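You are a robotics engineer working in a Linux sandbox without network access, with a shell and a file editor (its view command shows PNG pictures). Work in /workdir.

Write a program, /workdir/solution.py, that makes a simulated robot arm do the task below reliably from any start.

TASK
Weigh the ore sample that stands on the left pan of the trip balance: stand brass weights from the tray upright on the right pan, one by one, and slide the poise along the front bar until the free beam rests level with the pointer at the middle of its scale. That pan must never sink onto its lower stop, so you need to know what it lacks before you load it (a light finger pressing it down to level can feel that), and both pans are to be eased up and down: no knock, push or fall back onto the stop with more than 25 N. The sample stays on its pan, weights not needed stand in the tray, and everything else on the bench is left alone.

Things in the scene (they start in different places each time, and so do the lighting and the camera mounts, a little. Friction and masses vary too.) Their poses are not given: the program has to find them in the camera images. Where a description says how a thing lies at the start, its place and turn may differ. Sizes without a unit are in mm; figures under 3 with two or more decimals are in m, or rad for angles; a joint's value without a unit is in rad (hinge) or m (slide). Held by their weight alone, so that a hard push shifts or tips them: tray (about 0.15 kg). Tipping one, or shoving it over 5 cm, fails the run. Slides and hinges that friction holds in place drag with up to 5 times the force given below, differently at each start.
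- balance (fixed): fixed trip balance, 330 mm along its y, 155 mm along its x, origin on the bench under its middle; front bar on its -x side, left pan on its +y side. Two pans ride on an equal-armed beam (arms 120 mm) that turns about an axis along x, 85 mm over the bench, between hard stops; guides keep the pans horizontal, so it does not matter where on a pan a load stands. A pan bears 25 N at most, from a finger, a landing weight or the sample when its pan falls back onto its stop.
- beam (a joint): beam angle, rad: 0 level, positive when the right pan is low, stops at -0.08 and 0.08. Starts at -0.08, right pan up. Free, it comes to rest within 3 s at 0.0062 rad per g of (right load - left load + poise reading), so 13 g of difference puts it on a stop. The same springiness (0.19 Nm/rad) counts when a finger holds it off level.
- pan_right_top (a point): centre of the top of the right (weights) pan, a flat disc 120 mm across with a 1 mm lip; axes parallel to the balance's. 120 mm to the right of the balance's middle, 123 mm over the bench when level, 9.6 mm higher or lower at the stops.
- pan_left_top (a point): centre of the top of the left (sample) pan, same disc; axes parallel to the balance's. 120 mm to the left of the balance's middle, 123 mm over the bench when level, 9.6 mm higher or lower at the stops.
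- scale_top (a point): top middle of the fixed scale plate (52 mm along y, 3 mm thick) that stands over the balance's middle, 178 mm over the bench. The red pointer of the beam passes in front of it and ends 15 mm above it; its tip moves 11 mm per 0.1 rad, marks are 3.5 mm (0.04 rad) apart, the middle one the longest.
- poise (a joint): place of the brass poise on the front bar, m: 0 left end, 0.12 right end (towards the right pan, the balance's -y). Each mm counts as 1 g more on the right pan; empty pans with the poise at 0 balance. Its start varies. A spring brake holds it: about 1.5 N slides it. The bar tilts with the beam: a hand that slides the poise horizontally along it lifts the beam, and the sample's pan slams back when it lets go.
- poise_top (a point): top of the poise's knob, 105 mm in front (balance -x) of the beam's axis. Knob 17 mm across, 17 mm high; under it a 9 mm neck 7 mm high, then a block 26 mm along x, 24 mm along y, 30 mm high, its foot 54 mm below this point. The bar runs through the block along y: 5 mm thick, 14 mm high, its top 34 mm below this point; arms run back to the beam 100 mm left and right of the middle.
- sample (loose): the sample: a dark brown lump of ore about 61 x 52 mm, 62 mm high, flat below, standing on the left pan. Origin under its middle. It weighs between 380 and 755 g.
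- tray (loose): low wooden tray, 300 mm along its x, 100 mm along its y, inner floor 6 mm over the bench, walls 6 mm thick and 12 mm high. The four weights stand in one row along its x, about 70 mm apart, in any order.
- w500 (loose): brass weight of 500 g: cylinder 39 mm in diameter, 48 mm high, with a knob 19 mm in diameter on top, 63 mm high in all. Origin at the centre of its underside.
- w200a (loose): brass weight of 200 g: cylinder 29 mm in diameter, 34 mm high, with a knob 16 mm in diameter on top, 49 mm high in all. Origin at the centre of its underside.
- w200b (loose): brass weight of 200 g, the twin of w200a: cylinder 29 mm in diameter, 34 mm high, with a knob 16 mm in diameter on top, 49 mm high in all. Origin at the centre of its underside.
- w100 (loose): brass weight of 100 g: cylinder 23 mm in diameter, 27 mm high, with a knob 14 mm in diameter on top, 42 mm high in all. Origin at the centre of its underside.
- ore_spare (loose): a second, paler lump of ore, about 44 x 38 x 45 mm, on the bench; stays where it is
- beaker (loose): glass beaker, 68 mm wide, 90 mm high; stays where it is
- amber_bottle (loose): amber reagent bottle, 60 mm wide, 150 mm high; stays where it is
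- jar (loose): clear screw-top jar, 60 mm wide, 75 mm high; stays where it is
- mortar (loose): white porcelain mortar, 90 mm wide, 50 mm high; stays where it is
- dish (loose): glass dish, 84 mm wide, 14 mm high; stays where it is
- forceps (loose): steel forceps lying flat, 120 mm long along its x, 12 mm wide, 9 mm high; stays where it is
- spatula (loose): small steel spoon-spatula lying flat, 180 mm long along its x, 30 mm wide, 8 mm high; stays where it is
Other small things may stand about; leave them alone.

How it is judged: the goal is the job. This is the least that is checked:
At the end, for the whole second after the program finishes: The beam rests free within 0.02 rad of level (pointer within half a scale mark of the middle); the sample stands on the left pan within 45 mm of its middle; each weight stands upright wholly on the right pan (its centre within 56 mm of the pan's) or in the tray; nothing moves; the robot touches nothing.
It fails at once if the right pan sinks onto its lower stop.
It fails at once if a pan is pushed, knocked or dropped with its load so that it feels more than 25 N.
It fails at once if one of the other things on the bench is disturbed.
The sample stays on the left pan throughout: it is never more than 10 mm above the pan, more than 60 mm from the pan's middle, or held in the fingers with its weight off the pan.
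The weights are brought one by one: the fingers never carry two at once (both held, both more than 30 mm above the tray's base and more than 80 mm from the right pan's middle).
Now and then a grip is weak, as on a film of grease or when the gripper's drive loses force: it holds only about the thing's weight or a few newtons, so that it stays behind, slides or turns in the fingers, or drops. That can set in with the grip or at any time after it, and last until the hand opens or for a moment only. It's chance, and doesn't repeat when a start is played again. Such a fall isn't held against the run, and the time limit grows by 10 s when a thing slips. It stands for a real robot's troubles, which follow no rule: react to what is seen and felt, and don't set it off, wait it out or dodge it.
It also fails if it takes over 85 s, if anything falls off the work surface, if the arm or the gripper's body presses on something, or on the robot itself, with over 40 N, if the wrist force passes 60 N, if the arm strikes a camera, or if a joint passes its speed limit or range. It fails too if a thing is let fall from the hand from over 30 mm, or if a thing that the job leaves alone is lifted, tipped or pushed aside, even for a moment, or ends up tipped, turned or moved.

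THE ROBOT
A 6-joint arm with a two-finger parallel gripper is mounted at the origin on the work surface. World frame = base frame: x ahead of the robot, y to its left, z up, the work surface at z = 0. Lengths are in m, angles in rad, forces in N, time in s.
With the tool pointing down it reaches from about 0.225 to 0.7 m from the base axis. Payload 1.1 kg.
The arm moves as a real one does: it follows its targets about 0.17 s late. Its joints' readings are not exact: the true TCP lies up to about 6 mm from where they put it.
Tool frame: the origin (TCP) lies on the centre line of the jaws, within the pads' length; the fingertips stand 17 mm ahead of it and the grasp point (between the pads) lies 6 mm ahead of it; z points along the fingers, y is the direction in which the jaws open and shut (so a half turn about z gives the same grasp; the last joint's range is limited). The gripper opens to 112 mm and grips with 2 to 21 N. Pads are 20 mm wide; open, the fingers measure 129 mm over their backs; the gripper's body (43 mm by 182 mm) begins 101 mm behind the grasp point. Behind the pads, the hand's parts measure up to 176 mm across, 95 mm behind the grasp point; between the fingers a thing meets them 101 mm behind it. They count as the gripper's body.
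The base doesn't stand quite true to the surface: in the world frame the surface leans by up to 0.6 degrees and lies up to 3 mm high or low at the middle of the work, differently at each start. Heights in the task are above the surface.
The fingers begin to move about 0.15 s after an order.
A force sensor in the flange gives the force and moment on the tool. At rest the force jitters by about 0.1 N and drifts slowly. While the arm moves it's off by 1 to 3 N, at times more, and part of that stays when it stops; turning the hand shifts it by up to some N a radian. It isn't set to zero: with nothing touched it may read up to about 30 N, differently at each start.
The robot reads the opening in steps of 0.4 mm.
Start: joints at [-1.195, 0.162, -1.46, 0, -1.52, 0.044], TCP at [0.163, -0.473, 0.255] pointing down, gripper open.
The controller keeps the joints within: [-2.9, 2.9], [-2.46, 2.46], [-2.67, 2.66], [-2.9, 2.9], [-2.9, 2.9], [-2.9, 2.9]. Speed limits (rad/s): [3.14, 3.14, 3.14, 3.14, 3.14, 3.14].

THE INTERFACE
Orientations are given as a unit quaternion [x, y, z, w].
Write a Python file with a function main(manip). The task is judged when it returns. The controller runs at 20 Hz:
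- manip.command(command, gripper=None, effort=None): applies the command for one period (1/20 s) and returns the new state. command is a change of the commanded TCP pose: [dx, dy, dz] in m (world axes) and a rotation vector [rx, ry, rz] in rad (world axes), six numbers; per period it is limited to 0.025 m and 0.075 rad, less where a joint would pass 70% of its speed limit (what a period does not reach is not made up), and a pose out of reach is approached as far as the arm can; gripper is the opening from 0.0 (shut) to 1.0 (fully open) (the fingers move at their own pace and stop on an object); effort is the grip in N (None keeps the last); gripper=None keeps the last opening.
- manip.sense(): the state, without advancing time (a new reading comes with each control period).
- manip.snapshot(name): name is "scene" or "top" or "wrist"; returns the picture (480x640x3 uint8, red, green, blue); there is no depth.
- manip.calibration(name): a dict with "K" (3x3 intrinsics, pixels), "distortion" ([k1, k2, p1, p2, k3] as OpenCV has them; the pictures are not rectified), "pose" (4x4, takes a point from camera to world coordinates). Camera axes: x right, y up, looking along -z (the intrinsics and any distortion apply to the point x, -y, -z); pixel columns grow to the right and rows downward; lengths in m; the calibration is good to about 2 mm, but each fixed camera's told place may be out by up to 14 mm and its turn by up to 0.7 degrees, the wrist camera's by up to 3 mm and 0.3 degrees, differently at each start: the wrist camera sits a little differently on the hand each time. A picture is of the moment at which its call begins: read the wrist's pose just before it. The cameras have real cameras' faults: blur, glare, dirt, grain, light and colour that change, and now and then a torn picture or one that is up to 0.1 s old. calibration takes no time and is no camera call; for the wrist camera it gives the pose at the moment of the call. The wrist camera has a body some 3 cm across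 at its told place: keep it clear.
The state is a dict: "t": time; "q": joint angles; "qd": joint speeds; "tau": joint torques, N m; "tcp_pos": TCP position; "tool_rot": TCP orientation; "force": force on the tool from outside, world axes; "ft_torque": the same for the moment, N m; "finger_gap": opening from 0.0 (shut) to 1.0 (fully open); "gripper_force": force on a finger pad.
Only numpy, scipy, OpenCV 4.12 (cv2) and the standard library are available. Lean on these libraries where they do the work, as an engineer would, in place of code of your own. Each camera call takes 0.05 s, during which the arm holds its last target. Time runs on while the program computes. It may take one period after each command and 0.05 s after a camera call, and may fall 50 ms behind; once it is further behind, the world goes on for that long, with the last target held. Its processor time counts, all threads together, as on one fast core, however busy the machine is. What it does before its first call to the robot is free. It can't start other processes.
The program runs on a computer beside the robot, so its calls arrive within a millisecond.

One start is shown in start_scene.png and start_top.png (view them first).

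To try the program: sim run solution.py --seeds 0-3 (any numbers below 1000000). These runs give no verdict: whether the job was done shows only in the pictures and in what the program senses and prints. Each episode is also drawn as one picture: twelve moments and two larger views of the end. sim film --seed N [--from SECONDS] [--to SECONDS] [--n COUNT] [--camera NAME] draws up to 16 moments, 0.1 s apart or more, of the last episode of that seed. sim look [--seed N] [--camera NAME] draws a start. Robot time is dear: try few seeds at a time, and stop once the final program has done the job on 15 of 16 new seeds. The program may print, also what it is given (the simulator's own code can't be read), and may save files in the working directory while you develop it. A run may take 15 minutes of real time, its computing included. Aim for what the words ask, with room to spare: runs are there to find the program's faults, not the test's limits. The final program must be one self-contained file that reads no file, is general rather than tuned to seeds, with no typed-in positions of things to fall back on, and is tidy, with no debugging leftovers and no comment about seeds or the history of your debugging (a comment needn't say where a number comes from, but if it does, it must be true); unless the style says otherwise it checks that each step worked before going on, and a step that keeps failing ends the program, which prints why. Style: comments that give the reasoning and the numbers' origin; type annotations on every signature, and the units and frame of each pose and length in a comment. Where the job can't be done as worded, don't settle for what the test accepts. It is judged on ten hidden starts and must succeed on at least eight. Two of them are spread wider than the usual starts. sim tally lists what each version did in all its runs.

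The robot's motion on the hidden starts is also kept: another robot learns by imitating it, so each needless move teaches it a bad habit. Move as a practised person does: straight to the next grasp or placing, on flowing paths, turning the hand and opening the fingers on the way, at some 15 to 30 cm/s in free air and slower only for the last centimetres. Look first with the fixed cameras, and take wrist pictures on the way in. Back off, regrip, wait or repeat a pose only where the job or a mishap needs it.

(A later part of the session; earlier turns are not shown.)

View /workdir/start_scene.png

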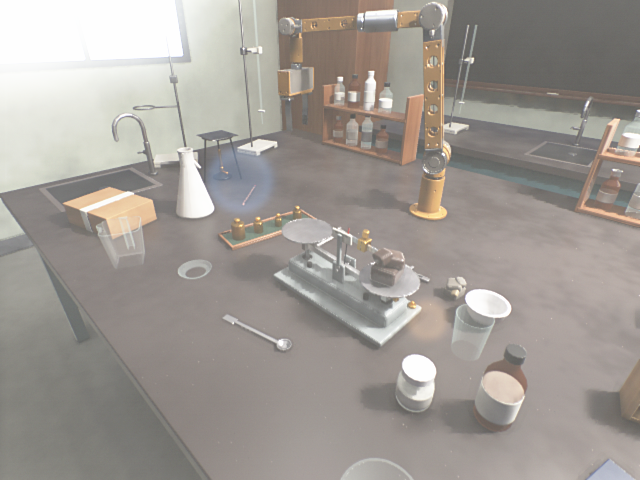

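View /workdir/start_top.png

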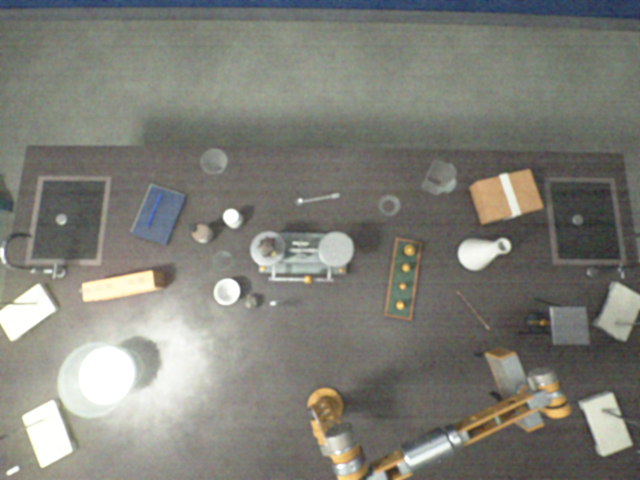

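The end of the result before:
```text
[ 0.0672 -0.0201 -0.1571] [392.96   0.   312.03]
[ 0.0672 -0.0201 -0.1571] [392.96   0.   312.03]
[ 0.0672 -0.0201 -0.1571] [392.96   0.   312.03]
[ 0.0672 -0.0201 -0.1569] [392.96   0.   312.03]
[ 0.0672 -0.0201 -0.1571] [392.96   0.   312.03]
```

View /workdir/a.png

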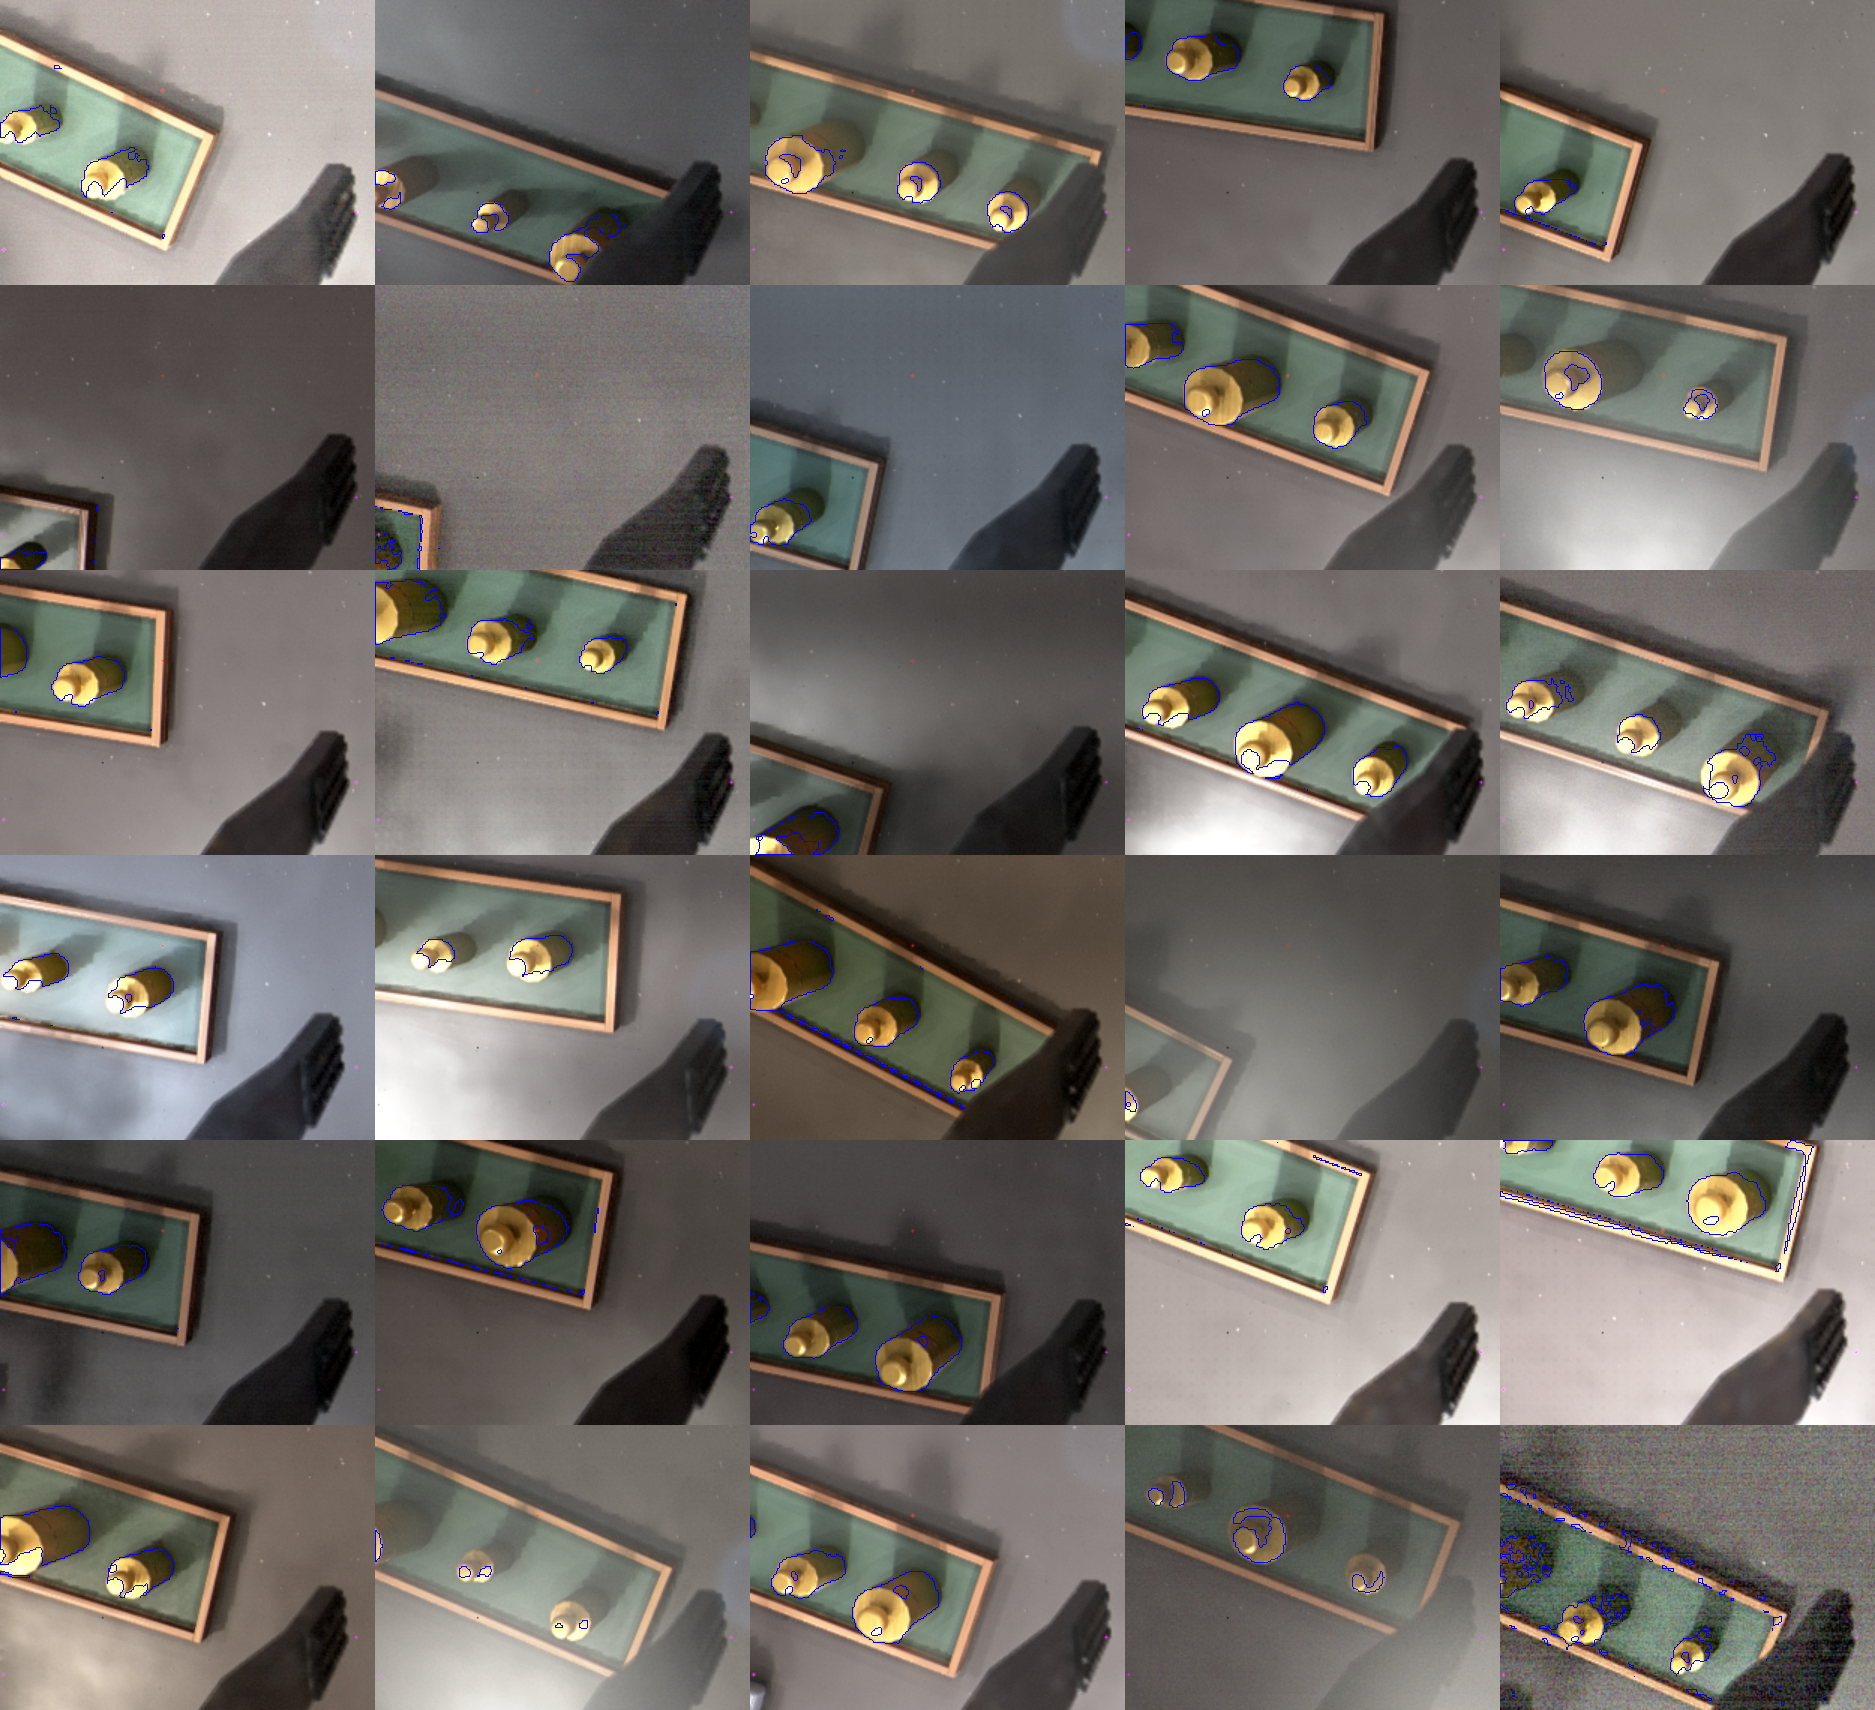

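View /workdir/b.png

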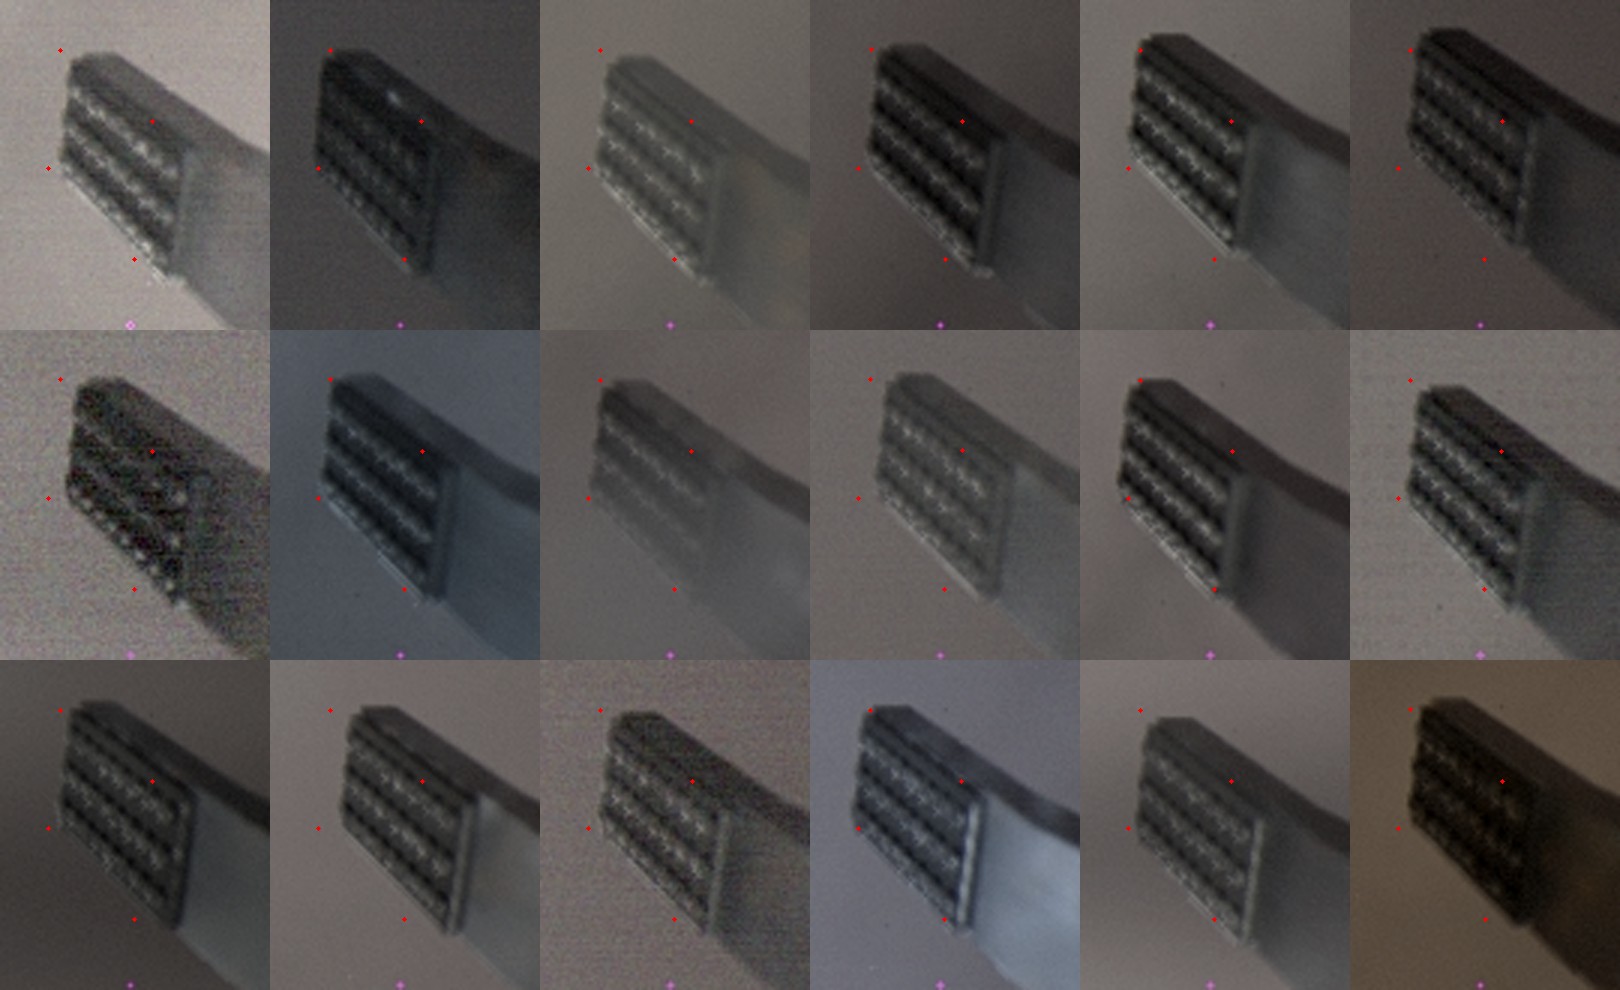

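```bash
cd /workdir; cat > solution.py <<'E'
"""Weigh the ore sample on the trip balance."""
from __future__ import annotations

from dataclasses import dataclass, field
from typing import Any, Callable

import cv2
import numpy as np
from scipy.ndimage import gaussian_filter1d, map_coordinates
from scipy.optimize import least_squares
from scipy.spatial.transform import Rotation

Array = np.ndarray

PERIOD = 0.05
START = np.array([0.163, -0.473, 0.255, -1.239, 0.0, 0.0])
TIP = 0.017
PAD_HALF = 0.010
FULL_GAP = 0.112
FINGER = 0.0085
AXIS_Z = 0.085
ARM = 0.120
PAN_Z = 0.123
RIM = 0.0613
STOP = -0.08
RAD_PER_G = 0.0062
BAR_X = -0.105
BLOCK = 0.024
BLOCK_TOP = 0.017
TRAVEL = 0.060
RED = 0.094
FLOOR = 0.006
SLOTS = (-0.105, -0.035, 0.035, 0.105)
WEIGHTS = {500: (0.0195, 0.048), 200: (0.0145, 0.034), 100: (0.0115, 0.027)}
LOADS = {300: (200, 100), 400: (200, 200), 500: (500,), 600: (500, 100), 700: (500, 200)}
G = 0.00981


class Failure(Exception):
    """A step that could not be done."""


@dataclass
class Frame:
    origin: Array
    yaw: float

    def world(self, points: Any) -> Array:
        return np.asarray(points, float) @ self.axes().T + self.origin

    def local(self, points: Any) -> Array:
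        return (np.asarray(points, float) - self.origin) @ self.axes()

    def axes(self) -> Array:
        c, s = np.cos(self.yaw), np.sin(self.yaw)
        return np.array([[c, -s, 0], [s, c, 0], [0, 0, 1]])


def on_beam(points: Any, angle: float) -> Array:
    c, s = np.cos(angle), np.sin(angle)
    return np.asarray(points, float) @ np.array([[1, 0, 0], [0, c, s], [0, -s, c]]) + [0, 0, AXIS_Z]


def grid(x: Any, y: Any, z: Any) -> Array:
    return np.squeeze(np.stack(np.meshgrid(x, y, z, indexing="ij"), -1))


@dataclass
class View:
    image: Array
    K: Array
    distortion: Array
    pose: Array

    def project(self, points: Array) -> Array:
        x, y, z = np.moveaxis((points - self.pose[:3, 3]) @ self.pose[:3, :3], -1, 0)
        x, y = -x / z, y / z
        k1, k2, p1, p2, k3 = self.distortion
        r = np.minimum(x * x + y * y, 1.5)
        f = 1 + r * (k1 + r * (k2 + r * k3))
        u = x * f + 2 * p1 * x * y + p2 * (r + 2 * x * x)
        v = y * f + 2 * p2 * x * y + p1 * (r + 2 * y * y)
        return np.stack([u, v], -1) * np.diag(self.K)[:2] + self.K[:2, 2]

    def sample(self, points: Array) -> Array:
        return cv2.remap(self.image, self.project(points).astype(np.float32), None,
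                         cv2.INTER_LINEAR, borderMode=cv2.BORDER_REPLICATE)


# ------------------------------------------------------------------ vision

def band_pass(image: Array) -> Array:
    image = image.astype(np.float32)
    return cv2.GaussianBlur(image, (0, 0), 1) - cv2.GaussianBlur(image, (0, 0), 4)


def sketch_balance(x: Array, y: Array) -> Array:
    shade = 0.5 * ((abs(x) < 0.075) & (abs(y) < 0.165))
    shade[(abs(x - BAR_X) < 0.005) & (abs(y) < 0.108)] = 1
    shade[(abs(abs(y) - 0.1) < 0.005) & (x < 0) & (x > BAR_X)] = 1
    shade[np.hypot(x, abs(y) - ARM) < RIM] = 1
    shade[np.hypot(x, y - ARM) < 0.03] = 0.2
    return shade


def sketch_tray(x: Array, y: Array) -> Array:
    green = -1.0 * ((abs(x) < 0.15) & (abs(y) < 0.05))
    green[(abs(x) < 0.144) & (abs(y) < 0.044)] = 1
    for slot in SLOTS:
        green[np.hypot(x - slot, y) < 0.015] = -1
    return green


def lightness(rgb: Array) -> Array:
    return np.log(rgb.mean(-1) + 10)


def greenness(rgb: Array) -> Array:
    return (rgb[..., 1] - rgb[..., 0]) / (rgb.mean(-1) + 20)


def yellowness(rgb: Array) -> Array:
    return ((rgb[..., 0] + rgb[..., 1]) / 2 - rgb[..., 2]) / (rgb.mean(-1) + 40)


def find_sketch(view: View, height: float, feature: Callable[[Array], Array],
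                sketch: Callable[[Array, Array], Array]) -> tuple[Frame, float]:
    cell, half = 0.004, 52
    points = grid(np.arange(0.1, 1.0, cell), np.arange(-0.75, 0.55, cell), height)
    plan = band_pass(feature(view.sample(points)))
    span = cell * np.arange(-half, half + 1)
    best, best_score, likeness = None, -np.inf, 0.0
    for yaw in np.arange(-0.8, 0.81, 0.04):
        local = Frame(np.zeros(3), yaw).local(grid(span, span, 0))
        template = band_pass(sketch(local[..., 0], local[..., 1]))
        template /= np.linalg.norm(template)
        _, score, _, (j, i) = cv2.minMaxLoc(cv2.matchTemplate(plan, template, cv2.TM_CCORR))
        if score > best_score:
            best, best_score = Frame(points[i + half, j + half] * [1, 1, 0], yaw), score
            likeness = score / np.linalg.norm(plan[i:i + len(span), j:j + len(span)])
    return best, likeness


def rank_weights(view: View, tray: Frame) -> list[tuple[int, Array]]:
    span = np.arange(-0.028, 0.029, 0.002)
    found = []
    for slot in SLOTS:
        points = tray.world(grid(slot + span, span, 0.035))
        brass = -greenness(view.sample(points)) + yellowness(view.sample(points))
        brass -= np.percentile(brass, 25)
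        blob = brass > 0.5 * np.percentile(brass, 95)
        found.append((brass[blob].sum(), points[blob].mean(0) * [1, 1, 0] + [0, 0, FLOOR]))
    found.sort(key=lambda item: item[0])
    return [(grams, foot) for grams, (_, foot) in zip((100, 200, 200, 500), found)]


def find_disc(view: View, guess: Array, radius: float, reach: float) -> tuple[Array, float]:
    cell = 0.001 if radius < 0.03 else 0.002
    half = int((radius + reach) / cell) + 3
    span = cell * np.arange(-half, half + 1)
    points = grid(span, span, 0) + guess
    red = np.log(view.sample(points)[..., 0] + 20)
    red = cv2.GaussianBlur(red, (0, 0), 0.8)
    slope = np.dstack(np.gradient(red))
    slope /= np.linalg.norm(slope, axis=2, keepdims=True) + 0.05
    span = np.arange(-int(radius / cell) - 2, int(radius / cell) + 3)
    offsets = grid(span, span, 0)[..., :2]
    distance = np.linalg.norm(offsets, axis=2, keepdims=True) + 1e-9
    ring = np.clip(1 - abs(distance - radius / cell), 0, None)
    template = (-offsets / distance * ring / ring.sum()).astype(np.float32)
    _, score, _, (j, i) = cv2.minMaxLoc(cv2.matchTemplate(slope, template, cv2.TM_CCORR))
    return points[i + len(span) // 2, j + len(span) // 2], score


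def outline(angle: float) -> tuple[Array, Array]:
    turn = np.linspace(0, 2 * np.pi, 60, endpoint=False)
    out = np.c_[np.cos(turn), np.sin(turn), 0 * turn]
    along = np.linspace(-0.09, 0.09, 19)
    points, normals = [], []
    for side in (1, -1):
        points.append(on_beam([0, side * ARM, 0], angle) + [0, 0, PAN_Z + 0.001 - AXIS_Z] + RIM * out)
        points.append(on_beam(grid(BAR_X + side * 0.0025, along, 0.007), angle))
        normals += [out, np.tile([side, 0, 0], (len(along), 1))]
    return np.vstack(points), np.vstack(normals)


def find_pointer(view: View, balance: Frame) -> Array | None:
    points = balance.world(grid(np.arange(-0.008, 0.008, 0.0003), np.arange(-0.018, 0.018, 0.0003), AXIS_Z + RED))
    rgb = cv2.GaussianBlur(view.sample(points), (0, 0), 1.5)
    red = rgb[..., 0] - rgb[..., 1]
    red -= np.median(red)
    if red.max() < 12:
        return None
    _, labels = cv2.connectedComponents((red > 0.4 * red.max()).astype(np.uint8))
    blob = labels == labels.flat[red.argmax()]
    return np.average(points[blob], axis=0, weights=red[blob])


def fit_balance(view: View, guess: Frame, angle: float, free: bool) -> tuple[Frame, float, int]:
    grey = cv2.GaussianBlur(view.image.mean(2), (0, 0), 1)
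    start = np.r_[guess.origin, guess.yaw, angle]
    slack = np.array([0.01, 0.01, 0.005, 0.04, 0.1 if free else 1e-5])
    values = start
    tip = find_pointer(view, guess) if free else None
    if free and tip is None:
        return guess, angle, 0
    if free:
        values = np.r_[start[:4], -guess.local(tip)[1] / RED]
    for reach in (14, 7, 3):
        frame = Frame(values[:3], values[3])
        points, normals = outline(values[4])
        pixels = view.project(frame.world(points))
        across = view.project(frame.world(points + 0.001 * normals)) - pixels
        across /= np.linalg.norm(across, axis=1, keepdims=True)
        probes = pixels[:, None] + np.arange(-reach, reach + 0.1, 0.25)[:, None] * across[:, None]
        profile = map_coordinates(grey, [probes[..., 1], probes[..., 0]], order=1, cval=np.nan)
        fall = np.nan_to_num(-gaussian_filter1d(profile, 3, order=1, mode="nearest"))
        seen = fall.max(1) > 0.6
        edges = probes[np.arange(len(probes)), fall.argmax(1)]

        def misfit(v: Array) -> Array:
            trial = Frame(v[:3], v[3])
            off = ((view.project(trial.world(outline(v[4])[0])) - edges) * across).sum(1)[seen]
            pointer = [] if tip is None else np.full(20, 2000 * (trial.local(tip)[1] + RED * v[4]))
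            return np.r_[off, pointer, (v - start) / slack]

        fit = least_squares(misfit, values, loss="cauchy", f_scale=reach / 5, x_scale=slack, max_nfev=8)
        values = fit.x
    return Frame(values[:3], values[3]), values[4], int((abs(fit.fun[:seen.sum()]) < 1).sum())


def find_poise(view: View, balance: Frame, angle: float) -> tuple[float, float]:
    step = 0.00025
    along = np.arange(-0.09, 0.09, step)
    strip = on_beam(grid(BAR_X + np.linspace(0.004, 0.011, 8), along, BLOCK_TOP), angle)
    brass = yellowness(view.sample(balance.world(strip))).mean(0)
    rise = gaussian_filter1d(brass, 4, order=1)
    _, eye_y, eye_z = balance.local(view.pose[:3, 3]) - [0, 0, AXIS_Z]
    eye_y += angle * eye_z
    shrink = (eye_z - BLOCK_TOP) / (eye_z - BLOCK_TOP + 0.02)
    places = np.arange(-TRAVEL - 0.003, TRAVEL + 0.003, step)
    right, left = places - BLOCK / 2, places + BLOCK / 2
    right = np.minimum(right, eye_y + (right - eye_y) * shrink)
    left = np.maximum(left, eye_y + (left - eye_y) * shrink)
    place = places[np.argmax(np.interp(right, along, rise) - np.interp(left, along, rise))]
    return place, np.median(brass[abs(along - place) < BLOCK / 2]) - np.median(brass)


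def camera_shift(view: View, tcp: Array, rotation: Rotation) -> Array | None:
    step = 0.0002
    x, y = np.arange(-0.004, 0.020, step), np.arange(-0.02, 0.02, step)
    grey = view.sample(grid(x, y, TIP) @ rotation.as_matrix().T + tcp).mean(2)
    sides = gaussian_filter1d(grey[x < 0.005].mean(0), 3, order=1)
    middles = y[abs(y) < 0.005]
    middle = middles[np.argmax(np.interp(middles + FINGER, y, sides) - np.interp(middles - FINGER, y, sides))]
    ends = gaussian_filter1d(grey[:, abs(abs(y - middle) - 0.005) < 0.002].mean(1), 3, order=1)
    shift = np.array([PAD_HALF - x[ends.argmax()], -middle, 0])
    return shift if np.linalg.norm(shift) < 0.005 else None


# ------------------------------------------------------------------ motion

def orientation(pose: Array) -> Rotation:
    return Rotation.from_euler("ZXY", pose[3:]) * Rotation.from_euler("x", np.pi)


def hand_pose(tips: Any, yaw: float, roll: float = 0.0, pitch: float = 0.0) -> Array:
    pose = np.r_[tips, yaw, roll, pitch]
    pose[:3] -= orientation(pose).apply([0, 0, TIP])
    return pose


@dataclass
class Stroke:
    change: Array
    periods: int
    done: int = 0

    def advance(self) -> Array:
        u = np.array([self.done, self.done + 1]) / self.periods
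        self.done += 1
        return self.change * np.diff(u ** 3 * (10 - 15 * u + 6 * u * u))


class Arm:
    def __init__(self, manip: Any) -> None:
        self.manip = manip
        self.state = manip.sense()
        self.pose = START.copy()
        self.strokes: list[Stroke] = []
        self.gap, self.effort = FULL_GAP, 21.0
        self.camera_shift = np.zeros(3)

    def goal(self) -> Array:
        goal = self.pose.copy()
        for stroke in self.strokes:
            u = stroke.done / stroke.periods
            goal += stroke.change * (1 - u ** 3 * (10 - 15 * u + 6 * u * u))
        return goal

    def tips(self) -> Array:
        return self.state["tcp_pos"] + Rotation.from_quat(self.state["tool_rot"]).apply([0, 0, TIP])

    def opening(self) -> float:
        return self.state["finger_gap"] * FULL_GAP

    def tick(self, sink: float = 0.0) -> None:
        pose = self.pose + sum(stroke.advance() for stroke in self.strokes)
        pose[2] -= sink * PERIOD
        self.strokes = [stroke for stroke in self.strokes if stroke.done < stroke.periods]
        turn = (orientation(pose) * orientation(self.pose).inv()).as_rotvec()
        self.state = self.manip.command(np.r_[pose[:3] - self.pose[:3], turn],
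                                        float(np.clip(self.gap / FULL_GAP, 0, 1)), self.effort)
        self.pose = pose

    def wait(self, seconds: float) -> None:
        for _ in range(round(seconds / PERIOD)):
            self.tick()

    def move(self, pose: Array, speed: float = 0.19, share: float = 1.0) -> None:
        change = pose - self.goal()
        distance = np.linalg.norm(change[:3])
        seconds = max(distance / speed, np.linalg.norm(change[3:]) / 0.75, 0.3 + 1.3 * np.sqrt(distance))
        stroke = Stroke(change, int(np.ceil(seconds / PERIOD)))
        self.strokes.append(stroke)
        while stroke.done < share * stroke.periods:
            self.tick()

    def shift(self, offset: Any, speed: float = 0.19, share: float = 1.0) -> None:
        self.move(self.goal() + np.r_[offset, 0, 0, 0], speed, share)

    def look(self, camera: str = "wrist") -> View:
        told = self.manip.calibration(camera)
        pose = np.array(told["pose"], float)
        if camera == "wrist":
            pose[:3, 3] += Rotation.from_quat(self.manip.sense()["tool_rot"]).apply(self.camera_shift)
        image = self.manip.snapshot(camera).astype(np.float32)
        return View(image, np.array(told["K"]), np.array(told["distortion"]), pose)


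def levers(q: Array) -> Array:
    """Rows shoulder, elbow; columns outward force, upward force."""
    upper = 0.3835 * np.array([np.sin(q[1]), np.cos(q[1])])
    fore = 0.4384 * np.array([np.sin(q[1] - q[2]), np.cos(q[1] - q[2])]) - [0, 0.2982 + TIP]
    whole = upper + fore
    return np.array([[-whole[1], whole[0]], [fore[1], -fore[0]]])


def lift_felt(states: list[dict]) -> Array:
    return np.array([s["tau"][2] / levers(s["q"])[1, 1] for s in states])


# ------------------------------------------------------------------ the job

class Job:
    def __init__(self, manip: Any) -> None:
        self.arm = Arm(manip)
        self.pan_top = 0.0
        self.poise = 0.0
        self.pointer_zero = 0.0

    def survey(self) -> None:
        for _ in range(3):
            view = self.arm.look("top")
            self.balance, a = find_sketch(view, 0.11, lightness, sketch_balance)
            self.tray, b = find_sketch(view, 0.015, greenness, sketch_tray)
            print("survey", self.balance, self.tray, a, b)
            if min(a, b) > 0.3:
                self.stock = rank_weights(view, self.tray)
                return
        raise Failure("the top camera does not show the balance and the tray")

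    def feel_lack(self) -> float:
        arm = self.arm
        spot = np.array([-0.02, -ARM, PAN_Z - ARM * STOP])
        arm.gap = 0.0
        arm.move(hand_pose(self.balance.world(spot + [-0.03, 0, 0.08]), self.balance.yaw), 0.17)
        arm.wait(0.1)
        for _ in range(3):
            view = arm.look()
            guess = self.balance.world(spot * [0, 1, 1])
            centre, score = find_disc(view, guess, RIM, 0.04)
            frame, _, support = fit_balance(view, Frame(self.balance.origin + centre - guess, self.balance.yaw), STOP, False)
            print("pan", score, frame, support)
            if support > 35:
                break
        else:
            raise Failure("the wrist camera does not show the right pan")
        self.balance = frame
        arm.move(hand_pose(frame.world(spot + [0, 0, 0.018]), frame.yaw), share=0.8)
        view = arm.look()
        state = arm.manip.sense()
        shift = camera_shift(view, view.pose[:3, 3] - Rotation.from_quat(state["tool_rot"]).apply([0.0672, -0.0201, -0.1571]), Rotation.from_quat(state["tool_rot"]))
        print("shift", shift)
        if shift is not None:
            arm.camera_shift = shift
        states, touch = [], None
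        while touch is None or arm.pose[2] > states[touch]["tcp_pos"][2] - 0.0096:
            arm.tick(0.008)
            states.append(arm.state)
            lift = lift_felt(states)
            if touch is None and len(states) > 14 and lift[-1] - np.median(lift[10:]) > 1.2:
                touch = len(states) - 1
            if arm.tips()[2] < frame.world(spot)[2] - 0.02:
                raise Failure("the finger did not meet the right pan")
        for _ in range(16):
            arm.tick()
            states.append(arm.state)
        self.pan_top = states[touch]["tcp_pos"][2] - TIP
        free, pressed = states[12:touch - 6], states[touch + 12:]
        change = np.mean([s["tau"][1:3] for s in pressed], 0) - np.mean([s["tau"][1:3] for s in free], 0)
        _, up = np.linalg.solve(levers(arm.state["q"]), change)
        sensor = np.mean([s["force"][2] for s in pressed]) - np.mean([s["force"][2] for s in free])
        print("press", states[touch]["t"], len(free), len(pressed), "pan", self.pan_top, frame.world(spot)[2], "g", up / G, change / levers(arm.state["q"])[:, 1] / G, sensor / G)
        arm.shift([0, 0, 0.014], 0.012, 0.8)
        return up / G

    def look_at_balance(self, angle: float, free: bool) -> tuple[View, float]:
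        for _ in range(4):
            view = self.arm.look()
            frame, seen, support = fit_balance(view, self.balance, angle, free)
            print("look", round(self.arm.state["t"], 2), frame, seen, support)
            if support > 45:
                self.balance = frame
                return view, seen
        raise Failure("the wrist camera does not show the balance")

    def lookout(self) -> Array:
        return hand_pose(self.balance.world([-0.1, -0.02, 0.18]), self.balance.yaw)

    def find_poise(self, view: View, angle: float) -> float:
        place, contrast = find_poise(view, self.balance, angle)
        print("poise", place, contrast)
        return place

    def slide(self, start: float, end: float, angle: float) -> None:
        arm = self.arm
        lead = end - start if abs(end - start) < 0.016 else 0.0
        x = BAR_X - 0.0025 - 0.004 - PAD_HALF

        def beside(y: float, z: float) -> Array:
            return hand_pose(self.balance.world(on_beam([x, y, z], angle)), self.balance.yaw, angle)

        arm.gap = BLOCK + 2 * (abs(lead) + 0.006)
        arm.move(beside(start + lead, 0.045), share=0.65)
        arm.move(beside(start + lead, -0.008), 0.06)
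        if lead == 0:
            arm.move(beside(end, -0.008), 0.03)
        arm.wait(0.1)
        arm.effort = 15.0
        while arm.gap > BLOCK - 0.004:
            arm.gap -= 0.02 * PERIOD
            arm.tick()
        arm.wait(0.3)
        print("slide", arm.state["t"], start, end, arm.opening(), arm.state["gripper_force"])
        while arm.gap < BLOCK + 0.012:
            arm.gap += 0.04 * PERIOD
            arm.tick()
        arm.wait(0.1)
        arm.move(beside(end, 0.075), share=0.6)

    def fetch(self, grams: int, spot: Array, last: bool) -> None:
        arm = self.arm
        radius, height = WEIGHTS[grams]
        pan = self.balance.world([0, -ARM, 0])
        index = min((i for i, w in enumerate(self.stock) if w[0] == grams), key=lambda i: np.linalg.norm(self.stock[i][1] - pan))
        foot = self.stock.pop(index)[1]
        yaw = self.tray.yaw - np.pi / 2
        arm.gap = 2 * radius + 0.024
        arm.move(hand_pose(np.r_[foot[:2], 0.19], yaw), share=0.7)
        arm.move(hand_pose(np.r_[foot[:2], 0.115], yaw))
        arm.wait(0.1)
        view = arm.look()
        for g, (r, h) in WEIGHTS.items():
            print("disc", grams, g, find_disc(view, foot + [0, 0, h], r, 0.03), foot)
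        top, score = find_disc(view, foot + [0, 0, height], radius, 0.03)
        grip = FLOOR + 0.011
        arm.move(hand_pose(np.r_[top[:2], 0.075], yaw), share=0.5)
        arm.move(hand_pose(np.r_[top[:2], grip], yaw), 0.08, 0.9)
        arm.gap, arm.effort = 0.0, 21.0
        arm.wait(0.7)
        print("grip", arm.state["t"], arm.opening(), arm.state["gripper_force"])
        z = self.pan_top + grip - FLOOR
        arm.move(hand_pose(np.r_[top[:2], z + 0.035], yaw), share=0.65)
        place = self.balance.world(spot)
        arm.move(hand_pose(np.r_[place[:2], z + 0.035], yaw), share=0.7)
        arm.move(hand_pose(np.r_[place[:2], z + 0.012], yaw), share=0.8)
        states = []
        while arm.pose[2] - TIP > z - 0.010:
            arm.tick(0.012)
            states.append(arm.state)
            lift = lift_felt(states)
            if len(states) > 10 and lift[-2:].mean() - np.median(lift[6:]) > 0.6:
                break
        print("placed", arm.state["t"], arm.tips()[2] - z, arm.pose[2] - TIP - z)
        arm.wait(0.2)
        arm.gap = 2 * radius + 0.016
        arm.wait(0.4)
        arm.shift([0, 0, 0.07], share=0.7)

    def run(self) -> None:
        arm = self.arm
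        self.survey()
        lack = self.feel_lack()
        arm.gap = BLOCK + 0.012
        arm.move(self.lookout())
        arm.wait(0.1)
        view, _ = self.look_at_balance(STOP, False)
        self.pointer_zero = fit_balance(view, self.balance, STOP, True)[1] - STOP
        poise = self.find_poise(view, STOP)
        mass = lack + 1000 * (TRAVEL - poise)
        load = int(np.clip(100 * round((mass - 60) / 100), 300, 700))
        end = TRAVEL - (mass - load) / 1000
        print("mass", mass, load, "zero", self.pointer_zero)
        self.slide(poise, end, STOP)
        for i, grams in enumerate(LOADS[load]):
            self.fetch(grams, np.array([0, -ARM + (0.024, -0.024)[i], 0]), i == len(LOADS[load]) - 1)
        for attempt in range(4):
            arm.move(self.lookout())
            for _ in range(5):
                arm.wait(0.3)
                view, angle = self.look_at_balance(0.0, True)
            angle -= self.pointer_zero
            poise = self.find_poise(view, angle)
            print("TRUE", load + 1000 * (TRAVEL - poise) - angle / RAD_PER_G, "est", mass, "angle", angle, "poise err", poise - end)
            if abs(angle) < 0.01:
                return
            end = poise + angle / RAD_PER_G / 1000
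            self.slide(poise, end, angle)


def main(manip: Any) -> None:
    try:
        Job(manip).run()
    except Failure as failure:
        print(f"Stopped: {failure}")
E
cat > wrap.py <<'E'
import pickle as _pk, time as _tm
class _Log:
    def __init__(s,m): s.m=m; s.log=[]; s.pics=[]; s.cal={}; s.cmd=np.array(START[:3])
    def sense(s): return s.m.sense()
    def command(s,c,g=None,e=None):
        st=s.m.command(c,g,e); s.cmd=s.cmd+c[:3]; s.log.append(dict(st,cmd=s.cmd,g=g)); return st
    def calibration(s,n): s.cal[n]=s.m.calibration(n); return s.cal[n]
    def snapshot(s,n):
        st=s.m.sense(); im=s.m.snapshot(n); s.pics.append((n,im,s.cal.get(n),st)); return im
_main=main
def main(m):
    np.set_printoptions(precision=4,suppress=True,linewidth=200,legacy='1.25')
    L=_Log(m); f0=m.sense()['force']
    names={tuple(np.round(_pk.load(open('/workdir/d/ids.pkl','rb'))[i],3)):i for i in _pk.load(open('/workdir/d/ids.pkl','rb'))}
    name=names.get(tuple(np.round(f0,3)),'x%d'%(abs(f0[0])*1e5))
    print('LOG',name)
    try: _main(L)
    finally: _pk.dump((L.log,L.pics),open(f'/workdir/d/run_{name}.pkl','wb'))
E
python3 -c "
import pickle
pickle.dump({},open('d/ids.pkl','wb'))"
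cat > go.sh <<'E'
cat solution.py wrap.py > dbg.py; sim run dbg.py --seeds $1 > d/out.txt 2>&1
python3 - <<'P'
import re,os
seed=None
for l in open('d/out.txt'):
    m=re.match(r'seed (\d+):',l)
    if m: seed=m[1]
    m=re.match(r'\s*LOG (\w+)',l)
    if m and os.path.exists(f'd/run_{m[1]}.pkl'): os.rename(f'd/run_{m[1]}.pkl',f'd/s{seed}.pkl')
P
cat d/out.txt >> d/all.txt; cat d/out.txt
E
time sh go.sh 0-1
```

```text
seed 0: ran (55.95 s, 0.15 s of it while the program computed)
  peaks (forces smoothed over 0.04 s; joint_speed as a share of its limit): {'wrist_N': 21.61, 'joint_speed': 0.4}
  printed:
    LOG x266767
    survey Frame(origin=array([0.544, 0.114, 0.   ]), yaw=-0.1999999999999995) Frame(origin=array([ 0.504, -0.326,  0.   ]), yaw=-0.11999999999999944) 0.61620814 0.7747454
    pan 0.677743673324585 Frame(origin=array([0.5343, 0.1079, 0.0012]), yaw=-0.21549655342444202) 87
    shift [0.0018 0.0026 0.    ]
    press 7.025 36 23 pan 0.1323341215221182 0.13381102825437668 g 488.20115543634836 [456.8189 260.5332] 565.8873564466005
    look 10.62 Frame(origin=array([0.5357, 0.1051, 0.0016]), yaw=-0.21298081477738579) -0.07999996691232505 69
    poise -0.026499999999999968 0.44739443
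    mass 574.7011554363484 500 zero 0.0040077359488807085
    slide 14.375 -0.026499999999999968 -0.014701155436348354 0.023997706093189963 14.974260181188583
    disc 500 500 (array([ 0.5962, -0.3412,  0.054 ]), 0.6538366079330444) [ 0.6102 -0.3402  0.006 ]
    disc 500 200 (array([ 0.5912, -0.3302,  0.04  ]), 0.2591545581817627) [ 0.6102 -0.3402  0.006 ]
    disc 500 100 (array([ 0.6292, -0.3562,  0.033 ]), 0.25592365860939026) [ 0.6102 -0.3402  0.006 ]
    grip 19.825 0.0385536917562724 20.92924738302827
    placed 23.225 0.003765461540070625 2.7755575615628914e-16
    look 26.62 Frame(origin=array([0.5358, 0.1047, 0.0012]), yaw=-0.21593215947232428) -0.07574184257628491 94
    look 26.98 Frame(origin=array([0.5358, 0.1048, 0.0012]), yaw=-0.2157598273097798) -0.07645914923670366 92
    look 27.32 Frame(origin=array([0.5359, 0.1047, 0.0013]), yaw=-0.21609603441447703) -0.0754613484005663 93
    look 27.68 Frame(origin=array([0.5358, 0.1048, 0.0012]), yaw=-0.21567934245561285) -0.0764554743087174 95
    look 28.02 Frame(origin=array([0.5359, 0.1048, 0.0012]), yaw=-0.2160150653046298) -0.07657953095706214 93
    poise -0.022749999999999965 0.4519061
    TRUE 595.7479462751521 est 574.7011554363484 angle -0.08058726690594285 poise err -0.008048844563651611
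    slide 31.925 -0.022749999999999965 -0.03574794627515204 0.023997706093189963 14.997524321079254
    look 33.77 Frame(origin=array([0.5358, 0.1049, 0.0013]), yaw=-0.21541074649645775) -0.07677447600843268 94
    look 34.12 Frame(origin=array([0.5359, 0.1048, 0.0013]), yaw=-0.21588413437974951) -0.07741186067806613 96
    look 34.48 Frame(origin=array([0.5359, 0.1048, 0.0013]), yaw=-0.215786342235485) -0.0769827255872073 96
    look 34.83 Frame(origin=array([0.5358, 0.1048, 0.0013]), yaw=-0.2157345651976165) -0.07699510863739446 96
    look 35.17 Frame(origin=array([0.5359, 0.1048, 0.0013]), yaw=-0.21570001470308148) -0.07745378685627043 93
    poise -0.035499999999999976 0.45628685
    TRUE 608.6389552911534 est 574.7011554363484 angle -0.08146152280515113 poise err 0.0002479462751520667
    slide 39.125 -0.035499999999999976 -0.048638955291153384 0.023997706093189963 14.997010231018066
    look 40.98 Frame(origin=array([0.5359, 0.1048, 0.0012]), yaw=-0.21567419317095315) -0.0770935159524958 92
    look 41.33 Frame(origin=array([0.5359, 0.1048, 0.0013]), yaw=-0.21605188553300303) -0.07655958279390702 97
    look 41.67 Frame(origin=array([0.5359, 0.1048, 0.0013]), yaw=-0.21582346930296578) -0.07707601964039365 90
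    look 42.02 Frame(origin=array([0.5359, 0.1048, 0.0012]), yaw=-0.21576253938882636) -0.07722498034446262 92
    look 42.38 Frame(origin=array([0.5359, 0.1048, 0.0013]), yaw=-0.21580069457252463) -0.0773199575748178 93
    poise -0.04849999999999999 0.45286298
    TRUE 621.6173699231772 est 574.7011554363484 angle -0.08132769352369851 poise err 0.00013895529115339617
    slide 46.325 -0.04849999999999999 -0.061617369923177165 0.023997706093189963 14.989231377840042
    look 48.23 Frame(origin=array([0.5358, 0.1049, 0.0012]), yaw=-0.2156813248166475) -0.07749364786450634 92
    look 48.58 Frame(origin=array([0.5358, 0.1048, 0.0012]), yaw=-0.21575540912174826) -0.0768351483856563 92
    look 48.92 Frame(origin=array([0.5359, 0.1048, 0.0013]), yaw=-0.21624688209320714) -0.07601284716101084 92
    look 49.27 Frame(origin=array([0.5359, 0.1048, 0.0013]), yaw=-0.21615687995133415) -0.07591027857944951 93
    look 49.62 Frame(origin=array([0.5359, 0.1048, 0.0013]), yaw=-0.21574330334863565) -0.07706332835339771 89
    poise -0.0595 0.46071067
    TRUE 632.5759781132707 est 574.7011554363484 angle -0.08107106430227842 poise err 0.0021173699231771675
    slide 53.575 -0.0595 -0.07257597811327071 0.02439111111111111 14.928933860701363
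seed 1: ran (56.23 s, 0.17 s of it while the program computed)
  peaks (forces smoothed over 0.04 s; joint_speed as a share of its limit): {'wrist_N': 6.77, 'joint_speed': 0.41}
  printed:
    LOG x41948
    survey Frame(origin=array([0.668, 0.03 , 0.   ]), yaw=0.20000000000000084) Frame(origin=array([ 0.408, -0.27 ,  0.   ]), yaw=6.661338147750939e-16) 0.5443081 0.80054396
    pan 0.6492555141448975 Frame(origin=array([ 0.6812,  0.01  , -0.0038]), yaw=0.19369003850764252) 111
    shift None
    press 7.1917 34 23 pan 0.12831040670345994 0.12878618930104213 g 471.3556341660866 [447.6648 291.7486] 563.175875712717
    look 10.79 Frame(origin=array([ 0.681 ,  0.0102, -0.0037]), yaw=0.1934471686972876) -0.08000001238018659 84
    poise 0.011250000000000066 0.46208805
    mass 520.1056341660865 500 zero 0.001765378335569362
    slide 14.475 0.011250000000000066 0.03989436583391352 0.023997706093189963 14.99014064669609
    disc 500 500 (array([ 0.3113, -0.2927,  0.054 ]), 0.818314254283905) [ 0.3023 -0.2737  0.006 ]
    disc 500 200 (array([ 0.2873, -0.2757,  0.04  ]), 0.4120498597621918) [ 0.3023 -0.2737  0.006 ]
    disc 500 100 (array([ 0.3113, -0.2797,  0.033 ]), 0.404815673828125) [ 0.3023 -0.2737  0.006 ]
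    grip 19.675 0.0385536917562724 20.989464847370982
    placed 22.875 0.008306813172986705 0.005400000000000182
    look 26.68 Frame(origin=array([ 0.6813,  0.01  , -0.0037]), yaw=0.19332177334859835) -0.08103349442695043 90
    look 27.02 Frame(origin=array([ 0.6812,  0.0099, -0.0037]), yaw=0.1936939972129052) -0.07956667626153235 87
    look 27.38 Frame(origin=array([ 0.6812,  0.0099, -0.0037]), yaw=0.19353518631622482) -0.07858270071879488 85
    look 27.73 Frame(origin=array([ 0.6812,  0.0099, -0.0037]), yaw=0.19347117855029325) -0.0785413692463509 85
    look 28.07 Frame(origin=array([ 0.6812,  0.0099, -0.0037]), yaw=0.1935014354098553) -0.07891633090193251 87
    poise 0.04225000000000009 0.45608926
    TRUE 530.7631789092744 est 520.1056341660865 angle -0.08068170923750187 poise err 0.0023556341660865704
    slide 32.075 0.04225000000000009 0.029236821090725597 0.023997706093189963 14.982572793960571
    look 34.02 Frame(origin=array([ 0.6812,  0.0099, -0.0037]), yaw=0.19340318223107605) -0.07897216123489902 87
    look 34.38 Frame(origin=array([ 0.6812,  0.0099, -0.0036]), yaw=0.19348555943601467) -0.07883821195680205 87
    look 34.73 Frame(origin=array([ 0.6812,  0.01  , -0.0037]), yaw=0.19378496353869012) -0.08089022164843038 88
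    look 35.08 Frame(origin=array([ 0.6812,  0.0099, -0.0039]), yaw=0.19331922543162186) -0.07955715704184264 86
    look 35.42 Frame(origin=array([ 0.6812,  0.0099, -0.0039]), yaw=0.19351227782576844) -0.08002467691913412 86
    poise 0.033750000000000085 0.46108797
    TRUE 539.4419443959198 est 520.1056341660865 angle -0.08179005525470348 poise err 0.004513178909274489
    slide 39.375 0.033750000000000085 0.020558055604080167 0.023997706093189963 14.98565822839737
    look 41.33 Frame(origin=array([ 0.6811,  0.0097, -0.0044]), yaw=0.1940745807333653) -0.0811507058280207 79
    look 41.67 Frame(origin=array([ 0.6811,  0.0098, -0.0044]), yaw=0.1941706634049836) -0.08245741520458102 80
    look 42.02 Frame(origin=array([ 0.6812,  0.0099, -0.0041]), yaw=0.19330736731024006) -0.08072174813652261 87
    look 42.38 Frame(origin=array([ 0.6812,  0.01  , -0.0037]), yaw=0.19365496800797583) -0.08042518014256225 85
    look 42.73 Frame(origin=array([ 0.6812,  0.01  , -0.0038]), yaw=0.1934267809443055) -0.07995307746613033 86
    poise 0.02675000000000008 0.45641774
    TRUE 546.4303960970482 est 520.1056341660865 angle -0.08171845580169969 poise err 0.006191944395919913
    slide 46.675 0.02675000000000008 0.013569603902951742 0.023997706093189963 14.985177218914032
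    look 48.58 Frame(origin=array([ 0.6813,  0.01  , -0.0038]), yaw=0.19353474826069786) -0.08000612565745743 84
    look 48.92 Frame(origin=array([ 0.6812,  0.0099, -0.0037]), yaw=0.19356035307427863) -0.07766626166237038 85
    look 49.27 Frame(origin=array([ 0.6812,  0.01  , -0.0037]), yaw=0.193565484154568) -0.07911044356183455 88
    look 49.62 Frame(origin=array([ 0.6812,  0.0099, -0.0039]), yaw=0.1932022900584642) -0.0798757712890463 88
    look 49.98 Frame(origin=array([ 0.6812,  0.01  , -0.0038]), yaw=0.1935739560275884) -0.07995484891990465 86
    poise 0.020750000000000074 0.45643917
    TRUE 552.4306818153989 est 520.1056341660865 angle -0.08172022725547401 poise err 0.0071803960970483315
    slide 53.925 0.020750000000000074 0.007569318184601041 0.023997706093189963 14.983832985162735
seed 0 drawn, picture: /workdir/pics/film_34_0.png
seed 1 drawn, picture: /workdir/pics/film_34_1.png
2 run

real	1m36.158s
user	0m0.089s
sys	0m0.024s
```

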